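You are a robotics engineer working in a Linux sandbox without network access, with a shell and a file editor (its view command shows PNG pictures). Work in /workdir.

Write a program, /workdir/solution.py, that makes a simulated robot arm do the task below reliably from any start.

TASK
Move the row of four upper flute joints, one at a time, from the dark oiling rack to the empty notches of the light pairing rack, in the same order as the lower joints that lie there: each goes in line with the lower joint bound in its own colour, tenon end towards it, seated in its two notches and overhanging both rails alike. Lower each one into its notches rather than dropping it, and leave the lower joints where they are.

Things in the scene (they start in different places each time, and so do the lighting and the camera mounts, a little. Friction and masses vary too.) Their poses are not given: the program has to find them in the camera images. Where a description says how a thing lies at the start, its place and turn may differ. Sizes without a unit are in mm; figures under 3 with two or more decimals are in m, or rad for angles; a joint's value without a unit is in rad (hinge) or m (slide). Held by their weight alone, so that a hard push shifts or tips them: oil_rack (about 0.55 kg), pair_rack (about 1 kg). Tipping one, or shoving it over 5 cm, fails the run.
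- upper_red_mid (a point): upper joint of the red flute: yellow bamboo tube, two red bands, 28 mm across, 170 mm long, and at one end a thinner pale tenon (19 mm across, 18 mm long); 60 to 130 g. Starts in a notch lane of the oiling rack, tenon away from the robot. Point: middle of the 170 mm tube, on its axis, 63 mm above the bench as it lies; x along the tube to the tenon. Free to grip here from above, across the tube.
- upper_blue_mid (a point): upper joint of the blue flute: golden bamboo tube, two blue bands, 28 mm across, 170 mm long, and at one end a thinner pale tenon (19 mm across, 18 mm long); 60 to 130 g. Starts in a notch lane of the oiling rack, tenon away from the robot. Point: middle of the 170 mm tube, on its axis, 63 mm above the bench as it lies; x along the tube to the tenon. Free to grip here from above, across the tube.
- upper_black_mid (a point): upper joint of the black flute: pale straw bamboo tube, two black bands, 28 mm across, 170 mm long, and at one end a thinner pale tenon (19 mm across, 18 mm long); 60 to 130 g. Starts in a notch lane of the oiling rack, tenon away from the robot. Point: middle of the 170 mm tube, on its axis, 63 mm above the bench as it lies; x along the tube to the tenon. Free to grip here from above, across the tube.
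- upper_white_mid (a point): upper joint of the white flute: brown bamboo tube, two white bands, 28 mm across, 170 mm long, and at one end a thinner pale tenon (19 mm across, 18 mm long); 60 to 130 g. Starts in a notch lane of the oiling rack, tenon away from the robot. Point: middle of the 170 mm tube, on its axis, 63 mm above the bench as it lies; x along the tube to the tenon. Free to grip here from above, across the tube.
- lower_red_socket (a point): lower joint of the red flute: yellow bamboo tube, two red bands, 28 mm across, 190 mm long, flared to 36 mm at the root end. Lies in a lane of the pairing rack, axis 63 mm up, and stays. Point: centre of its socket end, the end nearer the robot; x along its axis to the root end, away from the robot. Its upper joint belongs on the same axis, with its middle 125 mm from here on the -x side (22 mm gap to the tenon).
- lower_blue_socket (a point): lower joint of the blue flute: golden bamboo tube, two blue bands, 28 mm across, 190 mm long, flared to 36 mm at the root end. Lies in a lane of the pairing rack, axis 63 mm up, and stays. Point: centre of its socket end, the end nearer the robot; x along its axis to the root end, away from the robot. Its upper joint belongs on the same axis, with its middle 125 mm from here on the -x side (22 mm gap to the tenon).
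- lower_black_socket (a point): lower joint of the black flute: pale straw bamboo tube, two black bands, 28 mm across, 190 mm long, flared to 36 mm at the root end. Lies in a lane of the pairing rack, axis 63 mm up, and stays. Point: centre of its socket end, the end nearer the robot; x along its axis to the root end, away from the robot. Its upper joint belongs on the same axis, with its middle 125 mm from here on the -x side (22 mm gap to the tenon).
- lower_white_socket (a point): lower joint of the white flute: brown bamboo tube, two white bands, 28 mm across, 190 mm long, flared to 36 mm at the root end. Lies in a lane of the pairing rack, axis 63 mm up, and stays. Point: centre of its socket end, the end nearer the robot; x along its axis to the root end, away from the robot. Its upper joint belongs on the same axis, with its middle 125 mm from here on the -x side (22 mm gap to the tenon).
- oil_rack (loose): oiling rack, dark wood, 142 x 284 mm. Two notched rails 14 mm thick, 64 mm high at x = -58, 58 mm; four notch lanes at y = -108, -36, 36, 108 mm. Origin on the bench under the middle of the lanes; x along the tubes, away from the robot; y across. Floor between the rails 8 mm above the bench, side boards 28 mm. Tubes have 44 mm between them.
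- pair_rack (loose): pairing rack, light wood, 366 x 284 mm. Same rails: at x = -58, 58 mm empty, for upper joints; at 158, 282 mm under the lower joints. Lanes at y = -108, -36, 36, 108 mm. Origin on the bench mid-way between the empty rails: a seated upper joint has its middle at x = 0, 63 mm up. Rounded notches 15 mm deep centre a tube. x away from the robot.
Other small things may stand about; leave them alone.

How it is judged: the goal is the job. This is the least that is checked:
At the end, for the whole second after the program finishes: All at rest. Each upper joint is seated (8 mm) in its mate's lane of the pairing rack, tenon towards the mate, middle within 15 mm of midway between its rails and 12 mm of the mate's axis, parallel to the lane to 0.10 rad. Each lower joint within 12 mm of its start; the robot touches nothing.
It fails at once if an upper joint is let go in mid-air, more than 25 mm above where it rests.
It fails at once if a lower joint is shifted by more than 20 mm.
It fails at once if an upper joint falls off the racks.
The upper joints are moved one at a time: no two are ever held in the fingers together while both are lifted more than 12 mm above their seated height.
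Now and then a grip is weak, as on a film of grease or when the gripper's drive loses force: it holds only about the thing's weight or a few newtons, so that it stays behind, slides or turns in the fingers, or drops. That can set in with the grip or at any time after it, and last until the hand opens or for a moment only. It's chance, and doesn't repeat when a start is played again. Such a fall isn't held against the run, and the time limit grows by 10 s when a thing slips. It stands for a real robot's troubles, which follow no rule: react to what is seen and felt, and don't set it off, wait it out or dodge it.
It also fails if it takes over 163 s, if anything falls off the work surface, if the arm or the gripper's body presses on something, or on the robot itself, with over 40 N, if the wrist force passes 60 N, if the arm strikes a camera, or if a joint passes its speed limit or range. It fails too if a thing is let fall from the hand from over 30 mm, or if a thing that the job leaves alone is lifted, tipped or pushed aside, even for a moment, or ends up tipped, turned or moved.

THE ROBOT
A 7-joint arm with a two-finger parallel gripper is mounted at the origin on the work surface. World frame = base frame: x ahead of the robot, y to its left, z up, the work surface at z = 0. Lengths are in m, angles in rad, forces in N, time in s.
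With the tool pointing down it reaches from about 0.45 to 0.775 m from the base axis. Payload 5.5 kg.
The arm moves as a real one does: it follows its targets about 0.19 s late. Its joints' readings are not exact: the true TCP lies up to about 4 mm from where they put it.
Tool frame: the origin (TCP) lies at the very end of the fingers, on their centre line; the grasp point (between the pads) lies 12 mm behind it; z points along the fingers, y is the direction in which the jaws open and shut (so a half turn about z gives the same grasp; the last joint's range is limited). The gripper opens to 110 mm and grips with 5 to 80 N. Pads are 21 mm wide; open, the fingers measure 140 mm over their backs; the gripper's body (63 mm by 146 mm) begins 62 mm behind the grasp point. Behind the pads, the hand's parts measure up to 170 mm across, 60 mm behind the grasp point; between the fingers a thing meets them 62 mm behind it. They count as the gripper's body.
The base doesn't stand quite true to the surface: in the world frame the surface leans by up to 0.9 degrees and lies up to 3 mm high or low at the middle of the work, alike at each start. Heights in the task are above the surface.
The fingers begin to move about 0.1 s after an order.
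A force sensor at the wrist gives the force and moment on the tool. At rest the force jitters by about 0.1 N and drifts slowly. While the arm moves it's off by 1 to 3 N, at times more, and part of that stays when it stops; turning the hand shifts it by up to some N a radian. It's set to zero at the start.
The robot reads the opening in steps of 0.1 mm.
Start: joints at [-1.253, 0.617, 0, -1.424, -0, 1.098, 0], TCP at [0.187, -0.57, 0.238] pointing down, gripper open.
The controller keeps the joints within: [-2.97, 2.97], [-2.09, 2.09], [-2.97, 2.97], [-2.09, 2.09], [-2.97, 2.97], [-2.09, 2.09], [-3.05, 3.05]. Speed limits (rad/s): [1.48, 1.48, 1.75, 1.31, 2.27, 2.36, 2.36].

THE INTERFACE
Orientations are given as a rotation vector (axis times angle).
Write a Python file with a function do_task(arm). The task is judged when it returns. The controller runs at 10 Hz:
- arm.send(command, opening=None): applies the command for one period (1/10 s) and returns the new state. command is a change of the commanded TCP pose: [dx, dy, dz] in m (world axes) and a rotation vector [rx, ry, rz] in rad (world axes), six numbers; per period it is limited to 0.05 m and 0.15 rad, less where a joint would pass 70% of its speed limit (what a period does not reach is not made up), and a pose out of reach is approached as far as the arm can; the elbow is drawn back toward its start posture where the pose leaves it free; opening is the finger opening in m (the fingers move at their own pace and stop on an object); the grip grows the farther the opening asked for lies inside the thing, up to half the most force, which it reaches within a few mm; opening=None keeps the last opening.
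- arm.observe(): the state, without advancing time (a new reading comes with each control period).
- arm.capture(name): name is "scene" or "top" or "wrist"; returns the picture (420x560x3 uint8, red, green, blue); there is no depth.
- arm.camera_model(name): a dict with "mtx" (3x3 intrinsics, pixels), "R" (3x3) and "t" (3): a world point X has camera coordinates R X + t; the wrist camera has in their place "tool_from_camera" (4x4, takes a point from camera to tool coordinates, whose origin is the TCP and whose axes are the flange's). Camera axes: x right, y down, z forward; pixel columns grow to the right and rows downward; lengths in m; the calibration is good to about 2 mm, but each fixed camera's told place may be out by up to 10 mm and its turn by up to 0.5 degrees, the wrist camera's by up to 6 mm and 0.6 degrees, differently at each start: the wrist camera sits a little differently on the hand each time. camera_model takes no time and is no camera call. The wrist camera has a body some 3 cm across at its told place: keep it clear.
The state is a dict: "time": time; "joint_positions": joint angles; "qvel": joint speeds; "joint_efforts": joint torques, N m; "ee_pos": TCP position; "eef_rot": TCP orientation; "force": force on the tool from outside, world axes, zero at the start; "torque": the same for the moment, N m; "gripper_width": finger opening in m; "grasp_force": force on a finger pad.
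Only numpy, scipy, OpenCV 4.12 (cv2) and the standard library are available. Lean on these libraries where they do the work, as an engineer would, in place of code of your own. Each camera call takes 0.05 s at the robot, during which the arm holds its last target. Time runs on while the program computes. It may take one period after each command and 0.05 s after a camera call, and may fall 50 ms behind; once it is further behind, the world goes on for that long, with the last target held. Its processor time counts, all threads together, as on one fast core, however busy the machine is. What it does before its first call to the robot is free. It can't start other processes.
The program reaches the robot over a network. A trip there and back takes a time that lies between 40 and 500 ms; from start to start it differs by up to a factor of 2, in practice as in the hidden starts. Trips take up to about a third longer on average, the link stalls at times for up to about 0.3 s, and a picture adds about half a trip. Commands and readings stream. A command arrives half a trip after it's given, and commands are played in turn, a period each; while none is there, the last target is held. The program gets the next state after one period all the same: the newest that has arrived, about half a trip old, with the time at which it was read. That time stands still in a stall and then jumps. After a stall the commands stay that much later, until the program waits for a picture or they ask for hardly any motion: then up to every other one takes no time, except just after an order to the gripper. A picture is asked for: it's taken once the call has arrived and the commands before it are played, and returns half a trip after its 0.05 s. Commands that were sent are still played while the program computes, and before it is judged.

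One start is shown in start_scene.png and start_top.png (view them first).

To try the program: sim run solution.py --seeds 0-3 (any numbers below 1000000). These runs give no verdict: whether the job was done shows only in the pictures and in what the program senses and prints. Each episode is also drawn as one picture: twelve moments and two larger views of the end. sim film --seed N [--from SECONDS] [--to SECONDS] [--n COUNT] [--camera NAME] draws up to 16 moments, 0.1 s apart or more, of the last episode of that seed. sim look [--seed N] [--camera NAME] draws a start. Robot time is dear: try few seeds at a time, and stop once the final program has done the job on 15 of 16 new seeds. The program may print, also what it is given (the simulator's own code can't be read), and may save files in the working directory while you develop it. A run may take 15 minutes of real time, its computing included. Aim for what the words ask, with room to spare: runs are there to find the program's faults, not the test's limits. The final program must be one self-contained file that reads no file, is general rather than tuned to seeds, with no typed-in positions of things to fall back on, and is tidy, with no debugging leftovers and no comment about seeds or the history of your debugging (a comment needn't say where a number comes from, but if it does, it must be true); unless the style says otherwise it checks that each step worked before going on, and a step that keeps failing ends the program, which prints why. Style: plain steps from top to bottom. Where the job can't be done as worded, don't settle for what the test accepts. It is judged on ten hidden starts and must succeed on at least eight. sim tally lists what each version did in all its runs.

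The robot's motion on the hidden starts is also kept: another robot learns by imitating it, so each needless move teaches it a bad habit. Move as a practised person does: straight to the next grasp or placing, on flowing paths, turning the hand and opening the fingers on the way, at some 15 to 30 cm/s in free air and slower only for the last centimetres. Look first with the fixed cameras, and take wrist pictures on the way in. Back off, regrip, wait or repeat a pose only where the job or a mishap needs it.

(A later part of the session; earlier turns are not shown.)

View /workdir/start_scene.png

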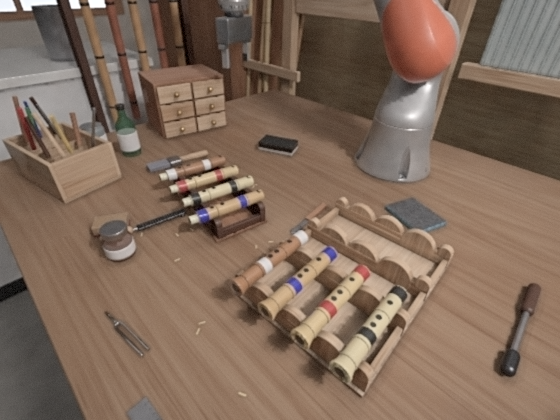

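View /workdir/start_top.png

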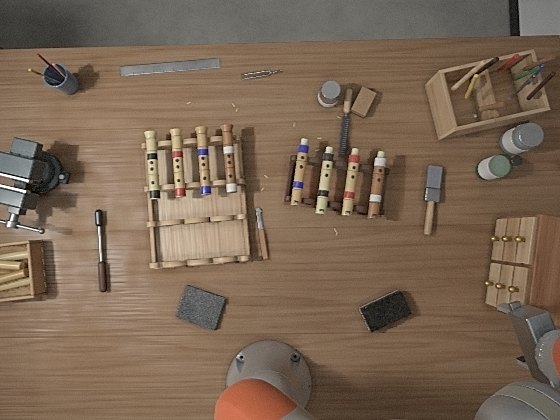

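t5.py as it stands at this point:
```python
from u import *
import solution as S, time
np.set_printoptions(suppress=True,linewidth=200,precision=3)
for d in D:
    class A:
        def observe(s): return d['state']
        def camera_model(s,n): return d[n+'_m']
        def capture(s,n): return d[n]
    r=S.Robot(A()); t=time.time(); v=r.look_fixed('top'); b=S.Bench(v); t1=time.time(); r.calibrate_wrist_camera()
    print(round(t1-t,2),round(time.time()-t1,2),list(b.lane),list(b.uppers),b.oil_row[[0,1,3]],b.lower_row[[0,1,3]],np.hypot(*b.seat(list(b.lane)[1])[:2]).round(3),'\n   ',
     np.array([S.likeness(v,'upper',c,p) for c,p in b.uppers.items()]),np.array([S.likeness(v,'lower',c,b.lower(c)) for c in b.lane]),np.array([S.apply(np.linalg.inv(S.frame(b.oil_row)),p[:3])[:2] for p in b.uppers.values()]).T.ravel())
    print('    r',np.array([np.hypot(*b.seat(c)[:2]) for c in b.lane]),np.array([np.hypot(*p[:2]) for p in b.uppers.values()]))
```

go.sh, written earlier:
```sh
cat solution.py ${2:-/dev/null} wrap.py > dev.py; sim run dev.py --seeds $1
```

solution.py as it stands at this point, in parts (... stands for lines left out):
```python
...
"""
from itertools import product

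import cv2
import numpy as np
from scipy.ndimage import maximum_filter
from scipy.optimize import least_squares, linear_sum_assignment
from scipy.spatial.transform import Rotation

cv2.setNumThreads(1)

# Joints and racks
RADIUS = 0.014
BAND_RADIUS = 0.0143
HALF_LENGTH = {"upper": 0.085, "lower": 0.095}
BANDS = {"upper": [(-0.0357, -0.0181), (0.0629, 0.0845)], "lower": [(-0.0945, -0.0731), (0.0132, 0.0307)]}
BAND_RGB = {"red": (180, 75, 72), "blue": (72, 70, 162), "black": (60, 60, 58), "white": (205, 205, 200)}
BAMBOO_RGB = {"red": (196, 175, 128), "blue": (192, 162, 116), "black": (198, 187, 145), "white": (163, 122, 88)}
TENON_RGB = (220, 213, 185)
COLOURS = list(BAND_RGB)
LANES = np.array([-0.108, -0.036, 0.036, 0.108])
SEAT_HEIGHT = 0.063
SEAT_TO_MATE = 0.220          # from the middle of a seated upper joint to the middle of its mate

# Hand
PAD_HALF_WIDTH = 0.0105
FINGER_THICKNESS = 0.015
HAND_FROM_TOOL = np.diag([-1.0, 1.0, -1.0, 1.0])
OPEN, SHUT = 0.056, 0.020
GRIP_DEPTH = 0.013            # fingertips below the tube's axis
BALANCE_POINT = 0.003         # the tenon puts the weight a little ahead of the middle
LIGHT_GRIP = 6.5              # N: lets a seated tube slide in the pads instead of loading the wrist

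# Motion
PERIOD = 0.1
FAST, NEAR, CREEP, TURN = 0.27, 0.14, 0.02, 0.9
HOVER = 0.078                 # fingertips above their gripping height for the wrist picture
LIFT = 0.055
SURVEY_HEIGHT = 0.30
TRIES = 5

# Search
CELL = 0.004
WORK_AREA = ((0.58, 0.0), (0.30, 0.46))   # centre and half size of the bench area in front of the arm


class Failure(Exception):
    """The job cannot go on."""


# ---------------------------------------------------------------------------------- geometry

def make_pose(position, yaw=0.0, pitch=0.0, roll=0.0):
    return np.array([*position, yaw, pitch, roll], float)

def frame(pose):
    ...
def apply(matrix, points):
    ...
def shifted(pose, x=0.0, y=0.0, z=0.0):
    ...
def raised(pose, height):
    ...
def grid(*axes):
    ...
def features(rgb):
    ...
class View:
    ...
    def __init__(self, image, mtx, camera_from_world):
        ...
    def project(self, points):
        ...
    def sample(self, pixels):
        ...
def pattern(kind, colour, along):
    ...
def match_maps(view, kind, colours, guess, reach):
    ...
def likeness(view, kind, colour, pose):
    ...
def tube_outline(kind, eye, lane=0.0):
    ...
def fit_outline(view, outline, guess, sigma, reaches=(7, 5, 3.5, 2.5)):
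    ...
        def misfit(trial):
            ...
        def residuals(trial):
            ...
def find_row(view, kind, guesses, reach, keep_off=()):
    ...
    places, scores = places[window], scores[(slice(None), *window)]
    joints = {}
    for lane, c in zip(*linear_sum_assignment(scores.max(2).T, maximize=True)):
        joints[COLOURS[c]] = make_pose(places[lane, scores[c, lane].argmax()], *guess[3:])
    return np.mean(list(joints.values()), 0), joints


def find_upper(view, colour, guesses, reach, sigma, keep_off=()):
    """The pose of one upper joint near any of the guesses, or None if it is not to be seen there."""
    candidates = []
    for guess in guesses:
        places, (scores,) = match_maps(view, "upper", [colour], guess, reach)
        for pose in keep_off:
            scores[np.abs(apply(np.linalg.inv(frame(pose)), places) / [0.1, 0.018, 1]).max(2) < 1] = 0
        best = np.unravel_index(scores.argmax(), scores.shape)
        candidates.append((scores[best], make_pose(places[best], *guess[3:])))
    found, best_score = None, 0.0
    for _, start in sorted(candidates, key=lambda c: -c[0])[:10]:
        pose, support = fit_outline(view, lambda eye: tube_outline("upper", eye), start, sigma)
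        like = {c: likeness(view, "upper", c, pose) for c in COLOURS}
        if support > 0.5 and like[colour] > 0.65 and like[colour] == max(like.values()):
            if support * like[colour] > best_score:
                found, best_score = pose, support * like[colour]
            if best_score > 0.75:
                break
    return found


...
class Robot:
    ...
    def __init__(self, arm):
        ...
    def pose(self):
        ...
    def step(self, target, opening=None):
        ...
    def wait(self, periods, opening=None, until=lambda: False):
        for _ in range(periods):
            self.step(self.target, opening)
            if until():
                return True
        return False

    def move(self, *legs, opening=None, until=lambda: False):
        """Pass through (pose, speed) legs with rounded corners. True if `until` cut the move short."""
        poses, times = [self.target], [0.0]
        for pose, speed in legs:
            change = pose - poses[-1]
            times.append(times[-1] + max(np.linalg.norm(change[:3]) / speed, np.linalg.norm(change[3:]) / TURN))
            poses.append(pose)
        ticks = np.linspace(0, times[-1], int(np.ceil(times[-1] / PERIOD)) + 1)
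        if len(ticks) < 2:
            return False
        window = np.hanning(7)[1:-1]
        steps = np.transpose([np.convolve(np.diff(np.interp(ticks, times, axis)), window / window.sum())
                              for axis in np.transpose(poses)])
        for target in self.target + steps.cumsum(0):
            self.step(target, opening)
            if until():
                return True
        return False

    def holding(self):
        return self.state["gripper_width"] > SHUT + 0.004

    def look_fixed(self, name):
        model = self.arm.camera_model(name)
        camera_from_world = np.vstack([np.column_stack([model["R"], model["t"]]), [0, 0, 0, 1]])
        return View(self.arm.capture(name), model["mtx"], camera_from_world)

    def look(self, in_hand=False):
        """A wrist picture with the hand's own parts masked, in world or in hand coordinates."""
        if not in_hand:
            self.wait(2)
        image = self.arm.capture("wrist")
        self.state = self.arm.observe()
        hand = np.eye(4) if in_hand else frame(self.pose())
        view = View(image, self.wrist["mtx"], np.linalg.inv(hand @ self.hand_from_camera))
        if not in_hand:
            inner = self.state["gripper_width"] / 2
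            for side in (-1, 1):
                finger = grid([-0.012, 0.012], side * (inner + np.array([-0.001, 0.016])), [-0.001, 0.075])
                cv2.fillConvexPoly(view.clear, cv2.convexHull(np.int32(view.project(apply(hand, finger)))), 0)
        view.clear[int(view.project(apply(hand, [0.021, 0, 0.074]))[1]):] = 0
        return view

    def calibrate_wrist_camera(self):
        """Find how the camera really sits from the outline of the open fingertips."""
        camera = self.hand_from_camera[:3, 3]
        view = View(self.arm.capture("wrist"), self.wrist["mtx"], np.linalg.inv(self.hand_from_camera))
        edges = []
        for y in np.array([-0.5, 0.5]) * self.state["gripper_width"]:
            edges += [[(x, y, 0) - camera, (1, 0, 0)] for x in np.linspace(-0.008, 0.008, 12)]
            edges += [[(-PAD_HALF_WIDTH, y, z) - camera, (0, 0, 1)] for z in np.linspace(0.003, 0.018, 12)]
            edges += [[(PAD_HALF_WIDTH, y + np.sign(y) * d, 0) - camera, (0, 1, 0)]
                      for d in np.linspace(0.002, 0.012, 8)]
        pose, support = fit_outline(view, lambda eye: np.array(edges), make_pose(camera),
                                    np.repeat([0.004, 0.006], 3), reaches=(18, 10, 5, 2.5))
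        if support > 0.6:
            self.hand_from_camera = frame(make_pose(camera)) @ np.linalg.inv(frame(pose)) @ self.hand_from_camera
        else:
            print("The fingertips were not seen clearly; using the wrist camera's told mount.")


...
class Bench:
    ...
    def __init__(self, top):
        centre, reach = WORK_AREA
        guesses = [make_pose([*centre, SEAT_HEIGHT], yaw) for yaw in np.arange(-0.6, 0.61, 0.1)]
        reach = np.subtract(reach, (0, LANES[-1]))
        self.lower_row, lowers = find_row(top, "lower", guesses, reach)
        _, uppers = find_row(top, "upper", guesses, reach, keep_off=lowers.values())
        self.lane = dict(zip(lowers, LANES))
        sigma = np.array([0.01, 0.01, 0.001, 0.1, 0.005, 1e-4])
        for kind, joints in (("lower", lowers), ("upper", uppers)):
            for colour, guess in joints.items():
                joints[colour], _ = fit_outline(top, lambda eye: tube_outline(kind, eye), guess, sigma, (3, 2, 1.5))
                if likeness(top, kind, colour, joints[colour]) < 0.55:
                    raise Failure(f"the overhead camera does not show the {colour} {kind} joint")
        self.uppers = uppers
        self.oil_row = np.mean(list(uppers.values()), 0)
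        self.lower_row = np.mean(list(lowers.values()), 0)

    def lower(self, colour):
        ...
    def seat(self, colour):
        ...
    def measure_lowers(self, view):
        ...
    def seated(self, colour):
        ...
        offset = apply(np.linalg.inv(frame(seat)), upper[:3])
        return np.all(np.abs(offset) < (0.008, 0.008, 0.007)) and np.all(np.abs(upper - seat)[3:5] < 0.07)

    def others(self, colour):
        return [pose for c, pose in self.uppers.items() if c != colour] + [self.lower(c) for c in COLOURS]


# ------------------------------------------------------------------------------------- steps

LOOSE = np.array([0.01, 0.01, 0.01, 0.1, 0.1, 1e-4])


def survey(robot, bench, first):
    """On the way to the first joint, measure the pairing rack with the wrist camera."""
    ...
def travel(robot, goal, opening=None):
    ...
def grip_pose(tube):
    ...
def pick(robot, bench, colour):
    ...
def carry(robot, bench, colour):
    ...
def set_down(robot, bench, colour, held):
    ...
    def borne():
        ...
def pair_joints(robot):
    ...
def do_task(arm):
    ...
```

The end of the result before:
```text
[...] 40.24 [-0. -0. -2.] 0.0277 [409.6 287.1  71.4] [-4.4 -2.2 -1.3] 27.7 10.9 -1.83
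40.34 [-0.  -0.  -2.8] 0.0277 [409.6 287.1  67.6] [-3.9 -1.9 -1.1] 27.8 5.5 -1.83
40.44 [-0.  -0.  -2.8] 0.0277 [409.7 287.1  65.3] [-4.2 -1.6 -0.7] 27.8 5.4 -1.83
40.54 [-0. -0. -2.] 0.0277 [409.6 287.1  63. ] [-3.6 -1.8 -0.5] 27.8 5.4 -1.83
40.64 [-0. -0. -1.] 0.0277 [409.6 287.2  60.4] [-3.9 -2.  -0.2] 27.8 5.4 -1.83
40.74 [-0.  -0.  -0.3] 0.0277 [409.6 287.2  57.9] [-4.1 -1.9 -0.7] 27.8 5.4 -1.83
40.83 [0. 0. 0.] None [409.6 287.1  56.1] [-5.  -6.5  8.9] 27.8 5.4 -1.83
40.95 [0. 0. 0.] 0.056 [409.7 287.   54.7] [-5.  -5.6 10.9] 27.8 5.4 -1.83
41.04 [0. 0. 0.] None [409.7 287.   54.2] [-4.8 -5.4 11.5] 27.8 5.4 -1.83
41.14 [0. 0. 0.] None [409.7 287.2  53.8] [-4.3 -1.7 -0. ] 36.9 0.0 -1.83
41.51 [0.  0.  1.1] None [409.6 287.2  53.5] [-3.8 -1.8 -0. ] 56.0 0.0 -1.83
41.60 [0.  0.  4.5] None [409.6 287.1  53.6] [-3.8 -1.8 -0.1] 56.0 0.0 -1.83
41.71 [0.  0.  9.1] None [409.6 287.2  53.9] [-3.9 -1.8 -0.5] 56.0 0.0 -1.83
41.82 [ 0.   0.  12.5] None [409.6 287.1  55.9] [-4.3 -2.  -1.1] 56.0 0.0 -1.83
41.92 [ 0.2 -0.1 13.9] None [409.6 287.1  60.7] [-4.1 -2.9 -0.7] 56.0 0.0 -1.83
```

```bash
cd /workdir; python - <<'E'
s=open('solution.py').read()
def rep(a,b):
    global s
    assert s.count(a)==1,a
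    s=s.replace(a,b)
rep('''LIGHT_GRIP = 6.5              # N: lets a seated tube slide in the pads instead of loading the wrist
''','''EASE = 0.0003                 # opening beyond the firm grip's width that leaves a grip of some 6 N
WRIST_LENGTH = 0.284          # from the fingertips to the centre of the wrist
WRIST_MIN_RADIUS = 0.42       # the elbow folds no further than this allows
''')
rep('''FAST, NEAR, CREEP, TURN = 0.27, 0.14, 0.02, 0.9
''','''FAST, NEAR, SLOW, CREEP = 0.27, 0.14, 0.025, 0.005      # m/s
TURN = 0.9                    # rad/s
''')
rep('''LIFT = 0.055
''','''CARRY_HEIGHT = 0.108          # fingertip height at which a held joint clears those on the racks
''')
rep('''SEAT_TO_MATE = 0.220 ''','''OIL_RAILS, PAIR_RAILS = (-0.058, 0.058), (-0.058, 0.058, 0.158, 0.282)
SEAT_TO_MATE = 0.220 ''')
rep("like[colour] > 0.65 and","like[colour] > least and")
rep("def find_upper(view, colour, guesses, reach, sigma, keep_off=()):","def find_upper(view, colour, guesses, reach, sigma, keep_off=(), least=0.55):")
a=s.index("    def move(self"); b=s.index("    def holding")
s=s[:a]+'''    def settle(self):
        """Let the arm catch up with its target."""
        if not self.wait(12, until=lambda: np.linalg.norm(self.state["ee_pos"] - self.target[:3]) < 0.004):
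            self.target = self.pose()

    def path(self, *legs):
        """One target per period through (pose, speed) legs, with rounded corners and gentle ends."""
        poses, times = [self.target], [0.0]
        for pose, speed in legs:
            change = pose - poses[-1]
            times.append(times[-1] + max(np.linalg.norm(change[:3]) / speed, np.linalg.norm(change[3:]) / TURN))
            poses.append(pose)
        ticks = np.linspace(0, times[-1], int(times[-1] / PERIOD) + 2)
        track = np.transpose([np.interp(ticks, times, axis) for axis in np.transpose(poses)])
        for pose in track[1:]:
            wrist = shifted(pose, z=WRIST_LENGTH)[:2]
            pose[:2] += wrist * max(0.0, WRIST_MIN_RADIUS / np.linalg.norm(wrist) - 1)
        window = np.hanning(7)[1:-1]
        steps = convolve(np.diff(track, axis=0), window[:, None] / window.sum())
        return self.target + steps.cumsum(0)

    def move(self, *legs, opening=None, until=lambda: False):
        """Follow the legs. True if `until` cut the move short."""
        for target in self.path(*legs):
            self.step(target, opening)
            if until():
                return True
        return False

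'''+s[b:]
rep("from scipy.spatial","from scipy.signal import convolve\nfrom scipy.spatial")
a=s.index("    def look(self"); b=s.index("    def calibrate_w")
s=s[:a]+'''    def look(self, in_hand=False):
        """A wrist picture with the hand's own parts masked.

        Its coordinates are the world's or, for a thing in the hand, level ones at the fingertips.
        """
        if not in_hand:
            self.settle()
        image = self.arm.capture("wrist")
        self.state = self.arm.observe()
        hand = frame(make_pose([0, 0, 0], 0, *self.target[4:]) if in_hand else self.pose())
        view = View(image, self.wrist["mtx"], np.linalg.inv(hand @ self.hand_from_camera))
        inner = self.state["gripper_width"] / 2
        for side in (-1, 1):
            finger = grid([-0.012, 0.012], side * (inner + np.array([-0.001, 0.016])), [-0.001, 0.075])
            cv2.fillConvexPoly(view.clear, cv2.convexHull(np.int32(view.project(apply(hand, finger)))), 0)
        view.clear[int(view.project(apply(hand, [0.021, 0, 0.074]))[1]):] = 0
        return view

'''+s[b:]
rep('''        self.lower_row, lowers = find_row(top''','''        _, lowers = find_row(top''')
a=s.index("# ------------------------------------------------------------------------------------- steps")
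s=s[:a].rstrip()+'''

    def obstacles(self, colour):
        """Points on top of everything known that the hand must miss when it reaches for this joint."""
        def span(start, end):
            return np.linspace(start, end, int((end - start) / 0.004) + 2)

        level = frame(shifted(self.lower_row, x=-SEAT_TO_MATE, z=-SEAT_HEIGHT))
        x, y, _ = apply(np.linalg.inv(level), self.uppers[colour][:3])
        points = [apply(level, grid(span(x - 0.1, x + 0.1), span(y - 0.1, y + 0.1), [0.003]))]
        for rack, rails in ((level, PAIR_RAILS), (frame(shifted(self.oil_row, z=-SEAT_HEIGHT)), OIL_RAILS)):
            length = span(rails[0] - 0.013, rails[-1] + 0.013)
            parts = [grid(span(x - 0.01, x + 0.01), span(-0.142, 0.142), [0.064]) for x in rails]
            parts += [grid(length, [-0.14, -0.135, -0.13, 0.13, 0.135, 0.14], [0.028]),
                      grid(length, span(-0.14, 0.14), [0.008])]
            points.append(apply(rack, np.vstack(parts)))
        x, angle = grid(span(-0.095, 0.103), np.linspace(0, np.pi, 13)).T
        tube = np.column_stack([x, RADIUS * np.cos(angle), RADIUS * np.sin(angle)])
        return np.vstack(points + [apply(frame(pose), tube) for pose in self.others(colour)])


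# ------------------------------------------------------------------------------------- steps

def travel(robot, goal):
    """Rise clear of the joints, if need be, and go on to the goal with open fingers."""
    rise = shifted(robot.target, z=max(0.0, CARRY_HEIGHT - robot.target[2]))
    robot.move((rise, NEAR), (goal, FAST))


def survey(robot, bench, first):
    """On the way to the first joint, measure the pairing rack with the wrist camera."""
    rough = bench.lower_row
    towards = np.sign(bench.uppers[first][1] - rough[1])
    for sideways in (0.18, 0.0):
        spot = [rough[0] - 0.08, rough[1] + towards * sideways, SURVEY_HEIGHT]
        robot.move((make_pose(spot, (rough[3] + bench.oil_row[3]) / 2), FAST), opening=OPEN)
        if bench.measure_lowers(robot.look()):
            break
    else:
        raise Failure("the wrist camera does not show the lower joints")
    overhead_error = make_pose([*(bench.lower_row - rough)[:2], 0])
    bench.oil_row = bench.oil_row + overhead_error
    bench.uppers = {colour: pose + overhead_error for colour, pose in bench.uppers.items()}


def lean_for(*poses):
    """How far the hand must lean to reach places close to the robot's base."""
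    nearest = min(np.linalg.norm(pose[:2]) for pose in poses)
    return float(np.clip((WRIST_MIN_RADIUS + 0.005 - nearest) / (0.8 * WRIST_LENGTH), 0, 0.45))


def plan_grip(bench, colour):
    """The most ordinary hand pose and opening with room for the fingers, or None if there is none."""
    tube, obstacles = bench.uppers[colour], bench.obstacles(colour)
    obstacles = obstacles[np.linalg.norm(obstacles - tube[:3], axis=1) < 0.18]
    lean = lean_for(tube, bench.seat(colour))
    for roll, along, depth, opening in product((0, 0.25, -0.25, 0.45, -0.45),
                                               (BALANCE_POINT, -0.015, 0.02, -0.035, 0.04, -0.055, 0.06, -0.072),
                                               (GRIP_DEPTH, 0.008, 0.005), (OPEN, 0.044, 0.036)):
        grip = shifted(make_pose(shifted(tube, x=along)[:3], tube[3], lean, roll), z=-depth)
        x, y, z = np.abs(local := apply(np.linalg.inv(frame(grip)), obstacles)).T[0], np.abs(local[:, 1]), local[:, 2]
        at_fingers = (x < PAD_HALF_WIDTH + 0.004) & (y < opening / 2 + FINGER_THICKNESS + 0.003) & (z > -0.003)
        at_body = (x < 0.036) & (y < 0.088) & (z > 0.069)
        if not np.any(at_fingers | at_body):
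            return grip, opening
    return None


def pick(robot, bench, colour):
    """Look at the joint from just above, reach down and grip it. True if it is in the fingers."""
    tube = bench.uppers[colour]
    hover = make_pose(tube[:3], tube[3], lean_for(tube, bench.seat(colour)))
    travel(robot, shifted(hover, x=BALANCE_POINT, z=max(tube[2], SEAT_HEIGHT) + HOVER - tube[2]))
    tube = find_upper(robot.look(), colour, [tube], (0.024, 0.024), LYING)
    if tube is None:
        return False
    bench.uppers[colour] = tube
    plan = plan_grip(bench, colour)
    if plan is None:
        raise Failure(f"the {colour} joint lies where the fingers have no room")
    grip, opening = plan
    free = robot.state["force"][2]
    legs = [(shifted(grip, z=robot.target[2] - grip[2] - 0.035), NEAR), (grip, NEAR)]
    if opening < OPEN or grip[2] < SEAT_HEIGHT - 0.025 or abs(tube[4]) > 0.1:
        legs[1:] = [(shifted(grip, z=0.022), NEAR), (shifted(grip, z=0.01), SLOW), (grip, CREEP)]
    if robot.move(*legs, opening=opening, until=lambda: robot.state["force"][2] - free > 8):
        robot.step(shifted(robot.target, z=0.02))
        return False
    robot.settle()
    return robot.wait(15, SHUT, until=lambda: robot.state["grasp_force"] > 15) and robot.holding()


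def carry(robot, bench, colour):
    """Lift the joint and take it over its notches. Returns its pose in the hand, or None if it is lost."""
    tube, seat, grip = bench.uppers[colour], bench.seat(colour), robot.target
    level = np.linalg.inv(frame(make_pose(grip[:3], grip[3])))
    expected = make_pose(apply(level, tube[:3]) * [1, 0, 1], 0, tube[4])
    height = CARRY_HEIGHT + seat[2] - SEAT_HEIGHT + 0.14 * max(0.0, abs(tube[4]) - 0.05)
    above = make_pose([*shifted(seat, x=-expected[0])[:2], height], seat[3], grip[4])
    lifted = shifted(grip, z=max(height - grip[2], 0.03))
    if robot.move((lifted, NEAR), (above, FAST), until=lambda: not robot.holding()):
        return None
    view = robot.look(in_hand=True)
    if not robot.holding():
        return None
    held = find_upper(view, colour, [expected], (0.012, 0.0), HELD)
    if held is None:
        turned = [make_pose([expected[0], 0, z], 0, pitch) for z in (0.004, 0.014) for pitch in np.arange(-0.75, 0.8, 0.125)]
        held = find_upper(view, colour, turned, (0.024, 0.0), HELD)
    return expected if held is None else held


def set_down(robot, bench, colour, held):
    """Lower the joint until the notches bear it, and let go. True if it is then seen seated.

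    The grip is eased just above the notches, so that the tube can level itself and slide in the
    pads rather than load the stiff arm.
    """
    seat = bench.seat(colour)
    along = -held[0] / np.cos(held[4])
    goal = make_pose(shifted(seat, x=along)[:3] - [0, 0, shifted(held, x=along)[2]], seat[3], robot.target[4])
    free, light = robot.state["force"][2], robot.state["gripper_width"] + EASE
    ease_height = goal[2] + 0.025 + 0.1 * abs(held[4])
    for target in robot.path((raised(goal, 0.005), NEAR), (goal, SLOW)):
        robot.step(target, light if target[2] < ease_height else None)
    for _ in range(6):
        if robot.wait(4, until=lambda: robot.state["force"][2] - free > 3.5):
            break
        robot.step(raised(robot.target, -0.002))
    if not robot.wait(12, OPEN, until=lambda: robot.state["gripper_width"] > light + 0.005):
        raise Failure("the fingers do not open")
    tube = find_upper(robot.look(), colour, [seat], (0.02, 0.02), LYING)
    bench.uppers[colour] = seat if tube is None else tube
    return tube is not None and bench.seated(colour)


def search(robot, bench, colour):
    """After a mishap, rise and look for the joint wherever it has come to lie."""
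    robot.wait(4, OPEN)
    for near in (robot.target, bench.seat(colour), bench.oil_row):
        spot = make_pose([max(near[0], 0.45), near[1], SURVEY_HEIGHT], bench.lower_row[3])
        travel(robot, spot)
        for look, reach in ((robot.look, 0.3), (lambda: robot.look_fixed("top"), 0.5)):
            guesses = [make_pose([*spot[:2], z], yaw) for z in (RADIUS, SEAT_HEIGHT) for yaw in np.arange(-2.9, 3, 0.145)]
            tube = find_upper(look(), colour, guesses, (reach, reach), FALLEN, bench.others(colour), least=0.7)
            if tube is not None:
                bench.uppers[colour] = tube
                return
    raise Failure(f"the {colour} joint is nowhere to be seen")


def move_joint(robot, bench, colour):
    for _ in range(TRIES):
        if not pick(robot, bench, colour):
            print(f"The {colour} joint was not gripped.")
        elif (held := carry(robot, bench, colour)) is None:
            print(f"The {colour} joint slipped from the fingers.")
        elif not set_down(robot, bench, colour, held):
            print(f"The {colour} joint is not seated.")
        else:
            return
        search(robot, bench, colour)
        if bench.seated(colour):
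            return
    raise Failure(f"the {colour} joint could not be seated in {TRIES} tries")


def inspect(robot, bench):
    """Withdraw above the pairing rack and return the colours that are not seen seated."""
    middle = shifted(bench.lower_row, x=0.03 - SEAT_TO_MATE)
    travel(robot, make_pose([max(middle[0], 0.43), middle[1], 0.25], middle[3]))
    view, wrong = robot.look(), []
    for colour in COLOURS:
        tube = find_upper(view, colour, [bench.seat(colour)], (0.024, 0.024), SEATED)
        if tube is not None:
            bench.uppers[colour] = tube
        if tube is None or not bench.seated(colour):
            wrong.append(colour)
    return wrong


def pair_joints(robot):
    # 1. Find both rows from overhead, and the wrist camera's true mount.
    bench = Bench(robot.look_fixed("top"))
    robot.calibrate_wrist_camera()

    # 2. Nearest joint first, so that none is carried over those still waiting.
    to_move = sorted(COLOURS, key=lambda colour: abs(bench.uppers[colour][1] - bench.lower_row[1]))
    survey(robot, bench, to_move[0])

    # 3. Move them one at a time, then check the whole row and put right what was disturbed.
    for _ in range(3):
        for colour in to_move:
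            move_joint(robot, bench, colour)
        to_move = inspect(robot, bench)
        if not to_move:
            print("All four upper joints are seated in line with their mates.")
            return
    raise Failure(f"still not seated: {', '.join(to_move)}")


def do_task(arm):
    try:
        pair_joints(Robot(arm))
    except Failure as reason:
        print(f"Stopped: {reason}.")
'''
rep('''        x, y, z = np.abs(local := apply(np.linalg.inv(frame(grip)), obstacles)).T[0], np.abs(local[:, 1]), local[:, 2]
        at_fingers = (x < PAD_HALF_WIDTH + 0.004) & (y < opening / 2 + FINGER_THICKNESS + 0.003) & (z > -0.003)
        at_body = (x < 0.036) & (y < 0.088) & (z > 0.069)
''','''        x, y, z = apply(np.linalg.inv(frame(grip)), obstacles).T
        at_fingers = (abs(x) < PAD_HALF_WIDTH + 0.004) & (abs(y) < opening / 2 + FINGER_THICKNESS + 0.003) & (z > -0.003)
        at_body = (abs(x) < 0.036) & (abs(y) < 0.088) & (z > 0.069)
''')
rep('''HOVER = 0.078                 # fingertips above their gripping height for the wrist picture''','''HOVER = 0.065                 # fingertips above the tube's axis for the wrist picture''')
rep('''

class Failure''','''
# How uncertain each part of a joint's guessed pose is
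SEATED = np.array([0.01, 0.01, 0.001, 0.1, 0.005, 1e-4])
LYING = np.array([0.01, 0.01, 0.01, 0.1, 0.1, 1e-4])
FALLEN = np.array([0.02, 0.02, 0.03, 0.15, 0.3, 1e-4])
HELD = np.array([0.01, 0.002, 0.005, 0.01, 0.1, 1e-4])


class Failure''')
rep('''        sigma = np.array([0.01, 0.01, 0.001, 0.1, 0.005, 1e-4])
''','')
rep("guess, sigma, (3, 2, 1.5))","guess, SEATED, (3, 2, 1.5))")
rep("joints[colour]) < 0.55","joints[colour]) < 0.45")
open('solution.py','w').write(s)
E
python t5.py >/dev/null && sh go.sh 1-6
```

```text
seed 1: ran (44.03 s, 0.84 s of it while the program computed)
  peaks (forces smoothed over 0.04 s; joint_speed as a share of its limit): {'wrist_N': 14.08, 'joint_speed': 0.36}
  printed:
    lowers True [653.1 174.9  67.4  38.4  -2.3  12.2] [  7.9 -17.4   4.5   1.   -2.2  12.2]
    6.4 red at [ 548.  -48.   64. -201.   -9.] off [-0.   0.2  1.7] [-3. -9.] like 0.91 sup 0.99 cpu 0.01
    10.4 red at [ -3.  -0.  12.   1. -24.] off [ 0.2 -0.1 -0.8] [  1. -16.] like 0.97 sup 0.87 cpu 0.02
    12.8 red at [430. 275.  65.  40. -58.] off [ 0.6  0.5 -2.8] [  1. -56.] like 0.98 sup 0.77 cpu 0.02
    15.7 white at [ 540. -120.   65. -200.  -12.] off [-0.  -0.6  2.5] [ -5. -12.] like 0.90 sup 0.75 cpu 0.02
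    19.5 white at [ -3.   0.  11.  -2. -44.] off [ 0.4  0.5 -2.2] [ -2. -33.] like 0.94 sup 0.78 cpu 0.02
    21.8 white at [435. 130.  66.  43. -50.] off [ 0.1 -0.2 -0. ] [  5. -47.] like 0.96 sup 0.57 cpu 0.02
    24.4 black at [ 520. -190.   62. -202.   14.] off [-0.6 -1.2 -0.2] [ 0. 13.] like 0.84 sup 0.87 cpu 0.01
    28.3 black at [-3.  0. 12. -0. -5.] off [ 0.2  0.  -1.1] [ -0. -19.] like 0.96 sup 0.90 cpu 0.02
    30.9 black at [438.  59.  62.  35. -36.] off [ 0.4  0.4 -3.8] [ -3. -34.] like 0.97 sup 0.78 cpu 0.02
    33.5 blue at [ 509. -262.   61. -202.    4.] off [-0.6 -2.  -1.5] [-4.  3.] like 0.93 sup 0.97 cpu 0.02
    38.0 blue at [ -3.   0.  12.   0. -15.] off [ 0.2  0.1 -1.4] [  0. -19.] like 0.98 sup 0.94 cpu 0.02
    40.6 blue at [432. 203.  65.  40. -38.] off [ 0.3  0.3 -2.6] [  2. -36.] like 0.99 sup 0.77 cpu 0.02
    42.6 red at [429. 275.  68.  42.  -0.] off [-0.6  0.3  0.1] [4. 2.] like 0.92 sup 0.75 cpu 0.02
    42.6 blue at [431. 202.  67.  36.  -1.] off [-0.4 -0.2 -0.5] [-3.  1.] like 0.96 sup 0.81 cpu 0.01
    42.6 black at [437.  57.  65.  40.  -1.] off [-0.  -1.4 -0.1] [2. 1.] like 0.93 sup 0.86 cpu 0.02
    42.6 white at [434. 130.  67.  44.  -1.] off [-0.5 -0.2  0.3] [5. 1.] like 0.94 sup 0.75 cpu 0.01
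    All four upper joints are seated in line with their mates.
    logs/r05741.pkl
seed 2: ran (60.26 s, 4.62 s of it while the program computed)
  peaks (forces smoothed over 0.04 s; joint_speed as a share of its limit): {'wrist_N': 9.66, 'joint_speed': 0.52}
  printed:
    lowers True [671.7 176.3  67.7  18.8  -6.4  11.1] [-10.4  -6.3   4.6   0.1  -5.4  11.1]
    6.6 white at [433. -92.  65. 100. -32.] off [1.9 1.8 1.8] [ -2. -31.] like 0.90 sup 0.86 cpu 0.02
    10.7 white at [ -3.   0.  12.   0. -21.] off [ 0.1  0.2 -1.3] [ 0. 11.] like 0.84 sup 0.71 cpu 0.02
    12.4 white at [451. 282.  66.  17. -85.] off [ 0.9  1.3 -1.6] [ -1. -78.] like 0.90 sup 0.84 cpu 0.02
    The white joint is not seated.
    14.8 white at [450. 281.  72.  19. -18.] off [ 2.4 -0.9 57.8] [2919.  -18.] like 0.94 sup 0.86 cpu 1.22
    18.8 black at [ 443. -164.   62.  100.   14.] off [ 1.3  1.7 -1.2] [ 2. 15.] like 0.85 sup 0.89 cpu 0.02
    The black joint slipped from the fingers.
    23.3 black at [ 443. -165.   62.   96.   25.] off [11.6 17.5 47.6] [2996.   25.] like 0.89 sup 0.97 cpu 1.31
    26.2 black at [ 443. -164.   62.  100.   11.] off [0.6 0.7 0.3] [  4. -14.] like 0.86 sup 0.93 cpu 0.02
    30.0 black at [-3.  0. 13. -3. -6.] off [ 0.2  0.2 -0.5] [ -3. -16.] like 0.73 sup 0.96 cpu 0.01
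    31.9 black at [453. 137.  65.  20.  -5.] off [ 0.1  0.8 -0.4] [1. 2.] like 0.92 sup 0.78 cpu 0.01
    34.6 red at [ 453. -236.   62.  101.  -16.] off [ 1.3  1.1 -0.9] [  2. -16.] like 0.90 sup 0.96 cpu 0.02
    The red joint slipped from the fingers.
    39.1 red at [ 454. -237.   65.  100.  -58.] off [ 3.8  6.5 51. ] [3000.  -58.] like 0.91 sup 1.00 cpu 1.26
    42.0 red at [ 453. -236.   62.  101.  -15.] off [-0.9  0.5 -3.5] [ 1. 43.] like 0.90 sup 0.99 cpu 0.02
    45.9 red at [ -3.   0.  12.  -4. -27.] off [ 0.2  0.2 -0.8] [ -4. -12.] like 0.85 sup 0.88 cpu 0.02
    47.8 red at [454.  65.  65.  20. -22.] off [ 0.   0.7 -0.3] [  1. -16.] like 0.94 sup 0.82 cpu 0.02
    50.5 blue at [ 458. -309.   61.  101.   -8.] off [ 0.9  1.  -2.7] [ 5. -8.] like 0.93 sup 0.97 cpu 0.02
    55.1 blue at [ -3.  -0.  12.   2. -14.] off [ 0.2 -0.2 -1. ] [ 2. -6.] like 0.93 sup 0.77 cpu 0.02
    56.9 blue at [451. 209.  66.  17. -18.] off [ 0.1  1.  -0.4] [ -2. -11.] like 0.96 sup 0.89 cpu 0.02
    58.8 red at [455.  63.  66.  16.  -5.] off [ 0.8 -1.1  1.2] [-3.  1.] like 0.93 sup 0.95 cpu 0.02
    58.8 blue at [451. 208.  67.  20.  -4.] off [ 0.1 -0.3  0.5] [1. 2.] like 0.96 sup 0.94 cpu 0.01
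    58.8 black at [453. 136.  67.  20.  -5.] off [ 0.4 -0.4  0.8] [2. 1.] like 0.96 sup 0.92 cpu 0.01
    58.8 white at [449. 280.  69.  19.  -5.] off [-0.6  0.3  1.1] [0. 1.] like 0.89 sup 0.78 cpu 0.01
    All four upper joints are seated in line with their mates.
    logs/r41566.pkl
seed 3: ran (47.07 s, 0.82 s of it while the program computed)
  peaks (forces smoothed over 0.04 s; joint_speed as a share of its limit): {'wrist_N': 14.76, 'joint_speed': 0.49}
  printed:
    lowers True [ 640.9 -244.3   62.5  -82.9   -1.5    5.8] [-2.   3.4 -0.4 -3.5 -1.6  5.8]
    6.8 red at [430.  41.  65. 325.  -7.] off [1.4 0.3 1.7] [-0. -6.] like 0.93 sup 0.97 cpu 0.02
    11.1 red at [-3. -0. 16. -2. 14.] off [ 0.1 -0.3  3.4] [-2. 20.] like 0.58 sup 0.91 cpu 0.02
    13.3 red at [ 414. -333.   58.  -80.  -36.] off [ 0.8  0.3 -3.9] [  3. -35.] like 0.72 sup 0.93 cpu 0.01
    16.6 white at [416. 113.  68. 324. -21.] off [2.  0.  4.3] [ -2. -20.] like 0.92 sup 0.86 cpu 0.02
    20.9 white at [ -3.   0.  12.  -5. -22.] off [ 0.1  0.5 -1.3] [-5. -0.] like 0.75 sup 0.88 cpu 0.02
    23.4 white at [ 420. -262.   57.  -80.  -68.] off [ 0.8  0.4 -4.9] [  3. -67.] like 0.83 sup 0.76 cpu 0.02
    26.7 blue at [394. 181.  67. 323.   4.] off [ 1.9 -0.6  3.6] [-2.  4.] like 0.97 sup 0.96 cpu 0.01
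    31.0 blue at [ -3.  -0.  12.  -0. -12.] off [ 0.4 -0.1 -0.9] [ -0. -16.] like 0.84 sup 0.96 cpu 0.02
    33.6 blue at [ 425. -190.   58.  -81.  -41.] off [ 0.4  0.4 -4.2] [  2. -40.] like 0.90 sup 0.85 cpu 0.02
    36.9 black at [378. 252.  68. 321.  26.] off [ 2.2 -1.   4.4] [-4. 26.] like 0.95 sup 0.92 cpu 0.02
    41.2 black at [-3.  0. 14. -4. 14.] off [0.3 0.2 0.6] [ -4. -11.] like 0.59 sup 0.83 cpu 0.02
    43.4 black at [ 431. -118.   62.  -81.    2.] off [ 0.2  0.6 -0.7] [2. 3.] like 0.74 sup 0.90 cpu 0.02
    45.6 red at [ 413. -333.   61.  -82.   -2.] off [ 0.   0.8 -0. ] [ 1. -0.] like 0.93 sup 0.80 cpu 0.02
    45.6 blue at [ 424. -190.   62.  -82.   -1.] off [-1.1  0.4 -0.6] [1. 0.] like 0.90 sup 0.93 cpu 0.01
    45.6 black at [ 430. -118.   63.  -84.   -0.] off [-1.1  0.8  0.1] [-1.  1.] like 0.75 sup 0.85 cpu 0.01
    45.6 white at [ 418. -261.   63.  -82.   -1.] off [-0.7  0.8  0.6] [1. 1.] like 0.90 sup 0.92 cpu 0.01
    All four upper joints are seated in line with their mates.
    logs/r23565.pkl
seed 4: ran (50.1 s, 0.86 s of it while the program computed)
  peaks (forces smoothed over 0.04 s; joint_speed as a share of its limit): {'wrist_N': 10.83, 'joint_speed': 0.42}
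  printed:
    lowers True [595.9 272.7  68.8 -97.3  -5.    7.9] [ 4.3 -3.5  6.   7.8 -5.2  7.9]
    7.3 black at [ 461.  -27.   63. -105.   22.] off [ 2.  -0.7  0.6] [12. 21.] like 0.89 sup 0.93 cpu 0.02
    11.1 black at [-2.  0. 14. -4. 11.] off [0.5 0.2 0.9] [ -4. -11.] like 0.70 sup 0.94 cpu 0.02
    13.2 black at [367. 188.  67. -94.  14.] off [0.  1.7 0.2] [ 3. 19.] like 0.86 sup 0.89 cpu 0.02
    15.8 red at [ 455.  -99.   64. -107.    1.] off [ 2.7 -1.4  0.9] [9. 1.] like 0.88 sup 0.96 cpu 0.02
    20.2 red at [ -3.   0.  12.  -0. -10.] off [ 0.4  0.1 -0.7] [ -0. -12.] like 0.83 sup 0.90 cpu 0.01
    22.2 red at [381. 331.  69. -92.  -2.] off [-0.   1.6  1.4] [6. 3.] like 0.92 sup 0.76 cpu 0.02
    25.6 blue at [ 455. -172.   62. -105.   -6.] off [ 3.4 -2.2 -0.2] [ 4. -7.] like 0.93 sup 0.97 cpu 0.01
    30.6 blue at [ -3.   0.  11.   1. -10.] off [ 0.4  0.  -1.6] [ 1. -3.] like 0.92 sup 0.98 cpu 0.01
    35.4 blue at [387. 403.  72. -89.  15.] off [-0.2  1.8  3.4] [ 9. 20.] like 0.96 sup 0.87 cpu 0.02
    39.7 white at [ 447. -244.   63. -106.  -15.] off [ 3.9 -2.6  0. ] [  8. -16.] like 0.88 sup 0.89 cpu 0.01
    44.6 white at [ -2.   0.  11.   0. -24.] off [ 0.5  0.1 -1.8] [ 0. -9.] like 0.80 sup 0.77 cpu 0.01
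    46.5 white at [374. 260.  68. -94. -28.] off [0.2 1.6 0.3] [  3. -23.] like 0.90 sup 0.72 cpu 0.02
    48.6 red at [380. 331.  69. -99.  -3.] off [-0.3  0.7  1.3] [-2.  2.] like 0.91 sup 0.96 cpu 0.02
    48.6 blue at [387. 403.  69. -97.  -4.] off [-0.9  1.3  0.2] [1. 1.] like 0.96 sup 0.87 cpu 0.02
    48.6 black at [367. 186.  67. -91.  -5.] off [ 0.7  0.  -0.2] [6. 0.] like 0.93 sup 0.89 cpu 0.01
    48.6 white at [373. 259.  69. -95.  -3.] off [-0.2  0.8  1.4] [2. 2.] like 0.91 sup 0.80 cpu 0.02
    All four upper joints are seated in line with their mates.
    logs/r18669.pkl
seed 5: ran (85.28 s, 14.32 s of it while the program computed)
  peaks (forces smoothed over 0.04 s; joint_speed as a share of its limit): {'wrist_N': 14.22, 'joint_speed': 0.45}
  printed:
    lowers True [ 713.5 -175.2   64.1   51.9   -3.4    2.5] [ 4.5 -3.1  1.3  6.5 -4.3  2.5]
    6.7 red at [510.  85.  66. 118.  -3.] off [-3.1  0.9  3.1] [ 9. -4.] like 0.89 sup 0.95 cpu 0.01
    9.9 red at [ -3.   2.  20. -20.  56.] off [-0.3  1.7  6.6] [-20.  59.] like 0.83 sup 0.70 cpu 0.02
    11.8 red at [489. -78.  64.  54. -26.] off [1.1 0.5 0.5] [  2. -23.] like 0.88 sup 0.91 cpu 0.01
    14.1 blue at [504. 157.  67. 117.  19.] off [-3.5  1.3  3.7] [ 4. 19.] like 0.94 sup 0.90 cpu 0.01
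    17.9 blue at [ -2.   0.  11.  -1. -32.] off [ 0.6  0.1 -1.7] [ -1. -51.] like 0.90 sup 0.94 cpu 0.02
    20.8 blue at [ 492. -150.   61.   52.  -34.] off [ 0.   0.2 -2.9] [  0. -30.] like 0.93 sup 0.88 cpu 0.02
    23.6 black at [485. 228.  68. 117.  24.] off [-4.   1.3  5.2] [ 8. 23.] like 0.89 sup 0.90 cpu 0.02
    The black joint slipped from the fingers.
    28.1 black NOT FOUND 82
    29.6 black NOT FOUND 82
    36.2 black at [ 551. -127.   91.  228.  337.] off [ -90.4 -150.1   76.9] [3128.  337.] like 0.74 sup 0.55 cpu 1.28
    39.2 black NOT FOUND 1
    The black joint was not gripped.
    41.2 black NOT FOUND 82
    42.7 black at [487. 235.  49.  85. -89.] off [ -20.8 -366.9   34.8] [2985.  -89.] like 0.82 sup 0.87 cpu 3.74
    48.7 black at [485. 228.  68. 118.  20.] off [-0.3 -6.2 19.1] [ 33. 110.] like 0.88 sup 0.91 cpu 0.02
    53.3 black at [-3. -0. 16. -3. 41.] off [-0.2 -0.1  3.3] [-3. 21.] like 0.75 sup 0.87 cpu 0.02
    55.5 black at [ 499. -295.   67.   60.   74.] off [-0.2 -0.4  3.5] [ 8. 78.] like 0.82 sup 0.83 cpu 0.02
    The black joint is not seated.
    58.0 black at [ 552. -126.   88.  220.  323.] off [ -87.8 -151.8   74.3] [3120.  323.] like 0.73 sup 0.57 cpu 1.40
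    61.0 black NOT FOUND 1
    The black joint was not gripped.
    62.9 black at [ 497. -298.   56.    8.   84.] off [ 96.9 153.9  41.7] [2908.   84.] like 0.85 sup 0.94 cpu 1.24
    66.0 black at [ 499. -295.   60.   54.   29.] off [1.7 3.1 4.7] [ 46. -54.] like 0.86 sup 0.87 cpu 0.02
    68.7 black at [-3. -0. 19.  2. 69.] off [-0.2 -0.3  6.3] [ 2. 40.] like 0.74 sup 0.78 cpu 0.02
    70.5 black at [ 499. -295.   66.   60.   66.] off [-0.  -0.4  2.9] [ 8. 69.] like 0.84 sup 0.79 cpu 0.01
    74.1 white at [476. 300.  71. 119. -21.] off [-3.5  1.9  7.7] [  3. -21.] like 0.87 sup 0.78 cpu 0.02
    79.0 white at [ -3.  -0.  10.   2. -55.] off [ 0.3 -0.  -3. ] [  2. -34.] like 0.78 sup 0.90 cpu 0.02
    81.9 white at [ 496. -223.   60.   55.  -58.] off [ 0.   0.  -3.2] [  3. -55.] like 0.85 sup 0.90 cpu 0.02
    83.8 red at [488. -79.  64.  54.  -3.] off [-0.1  0.1  0.2] [2. 0.] like 0.74 sup 0.93 cpu 0.01
    83.8 blue at [ 491. -151.   63.   51.   -2.] off [-0.8  0.1 -0.4] [-0.  1.] like 0.89 sup 0.98 cpu 0.01
    83.8 black at [ 500. -294.   63.   51.   -3.] off [ 0.7  0.1 -0.2] [-1.  1.] like 0.86 sup 0.83 cpu 0.02
    83.8 white at [ 495. -222.   64.   55.   -3.] off [-0.8  0.2  0.2] [3. 0.] like 0.87 sup 0.86 cpu 0.02
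    All four upper joints are seated in line with their mates.
    logs/r23058.pkl
seed 6: ran (95.25 s, 48.95 s of it while the program computed)
  peaks (forces smoothed over 0.04 s; joint_speed as a share of its limit): {'wrist_N': 1.95, 'joint_speed': 0.58}
  printed:
    lowers True [732.4 176.9  69.1 -40.7  -4.6   3.6] [ 3.5 -1.9  6.1 -9.5 -4.3  3.6]
    7.4 black NOT FOUND 1
    The black joint was not gripped.
    9.6 black NOT FOUND 82
    11.2 black NOT FOUND 82
    17.4 black NOT FOUND 82
    19.1 black at [470. -86.  56. -13. -52.] off [136.  357.5  41.9] [2887.  -52.] like 0.82 sup 0.79 cpu 3.60
    25.4 black NOT FOUND 1
    The black joint was not gripped.
    27.6 black NOT FOUND 82
    29.3 black NOT FOUND 82
    35.6 black NOT FOUND 82
    37.2 black at [470. -86.  58. -14. -46.] off [136.1 357.3  44.5] [2886.  -46.] like 0.82 sup 0.75 cpu 3.64
    43.6 black NOT FOUND 1
    The black joint was not gripped.
    45.8 black NOT FOUND 82
    47.4 black NOT FOUND 82
    53.5 black NOT FOUND 82
    55.2 black at [470. -86.  58. -13. -48.] off [136.  357.3  43.6] [2887.  -48.] like 0.82 sup 0.77 cpu 3.68
    61.3 black NOT FOUND 1
    The black joint was not gripped.
    63.5 black NOT FOUND 82
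    65.0 black NOT FOUND 82
    71.1 black NOT FOUND 82
    72.7 black at [470. -86.  57. -16. -43.] off [136.1 357.4  43.4] [2884.  -43.] like 0.82 sup 0.79 cpu 3.58
    79.0 black NOT FOUND 1
    The black joint was not gripped.
    81.2 black NOT FOUND 82
    82.8 black NOT FOUND 82
    88.9 black NOT FOUND 82
    90.5 black at [470. -86.  58. -15. -51.] off [136.  357.4  44.2] [2885.  -51.] like 0.82 sup 0.78 cpu 3.63
    Stopped: the black joint could not be seated in 5 tries.
    logs/r46392.pkl
seed 1 drawn, picture: /workdir/pics/film_22_1.png
seed 2 drawn, picture: /workdir/pics/film_22_2.png
seed 3 drawn, picture: /workdir/pics/film_22_3.png
seed 4 drawn, picture: /workdir/pics/film_22_4.png
seed 5 drawn, picture: /workdir/pics/film_22_5.png
seed 6 drawn, picture: /workdir/pics/film_22_6.png
6 run
```

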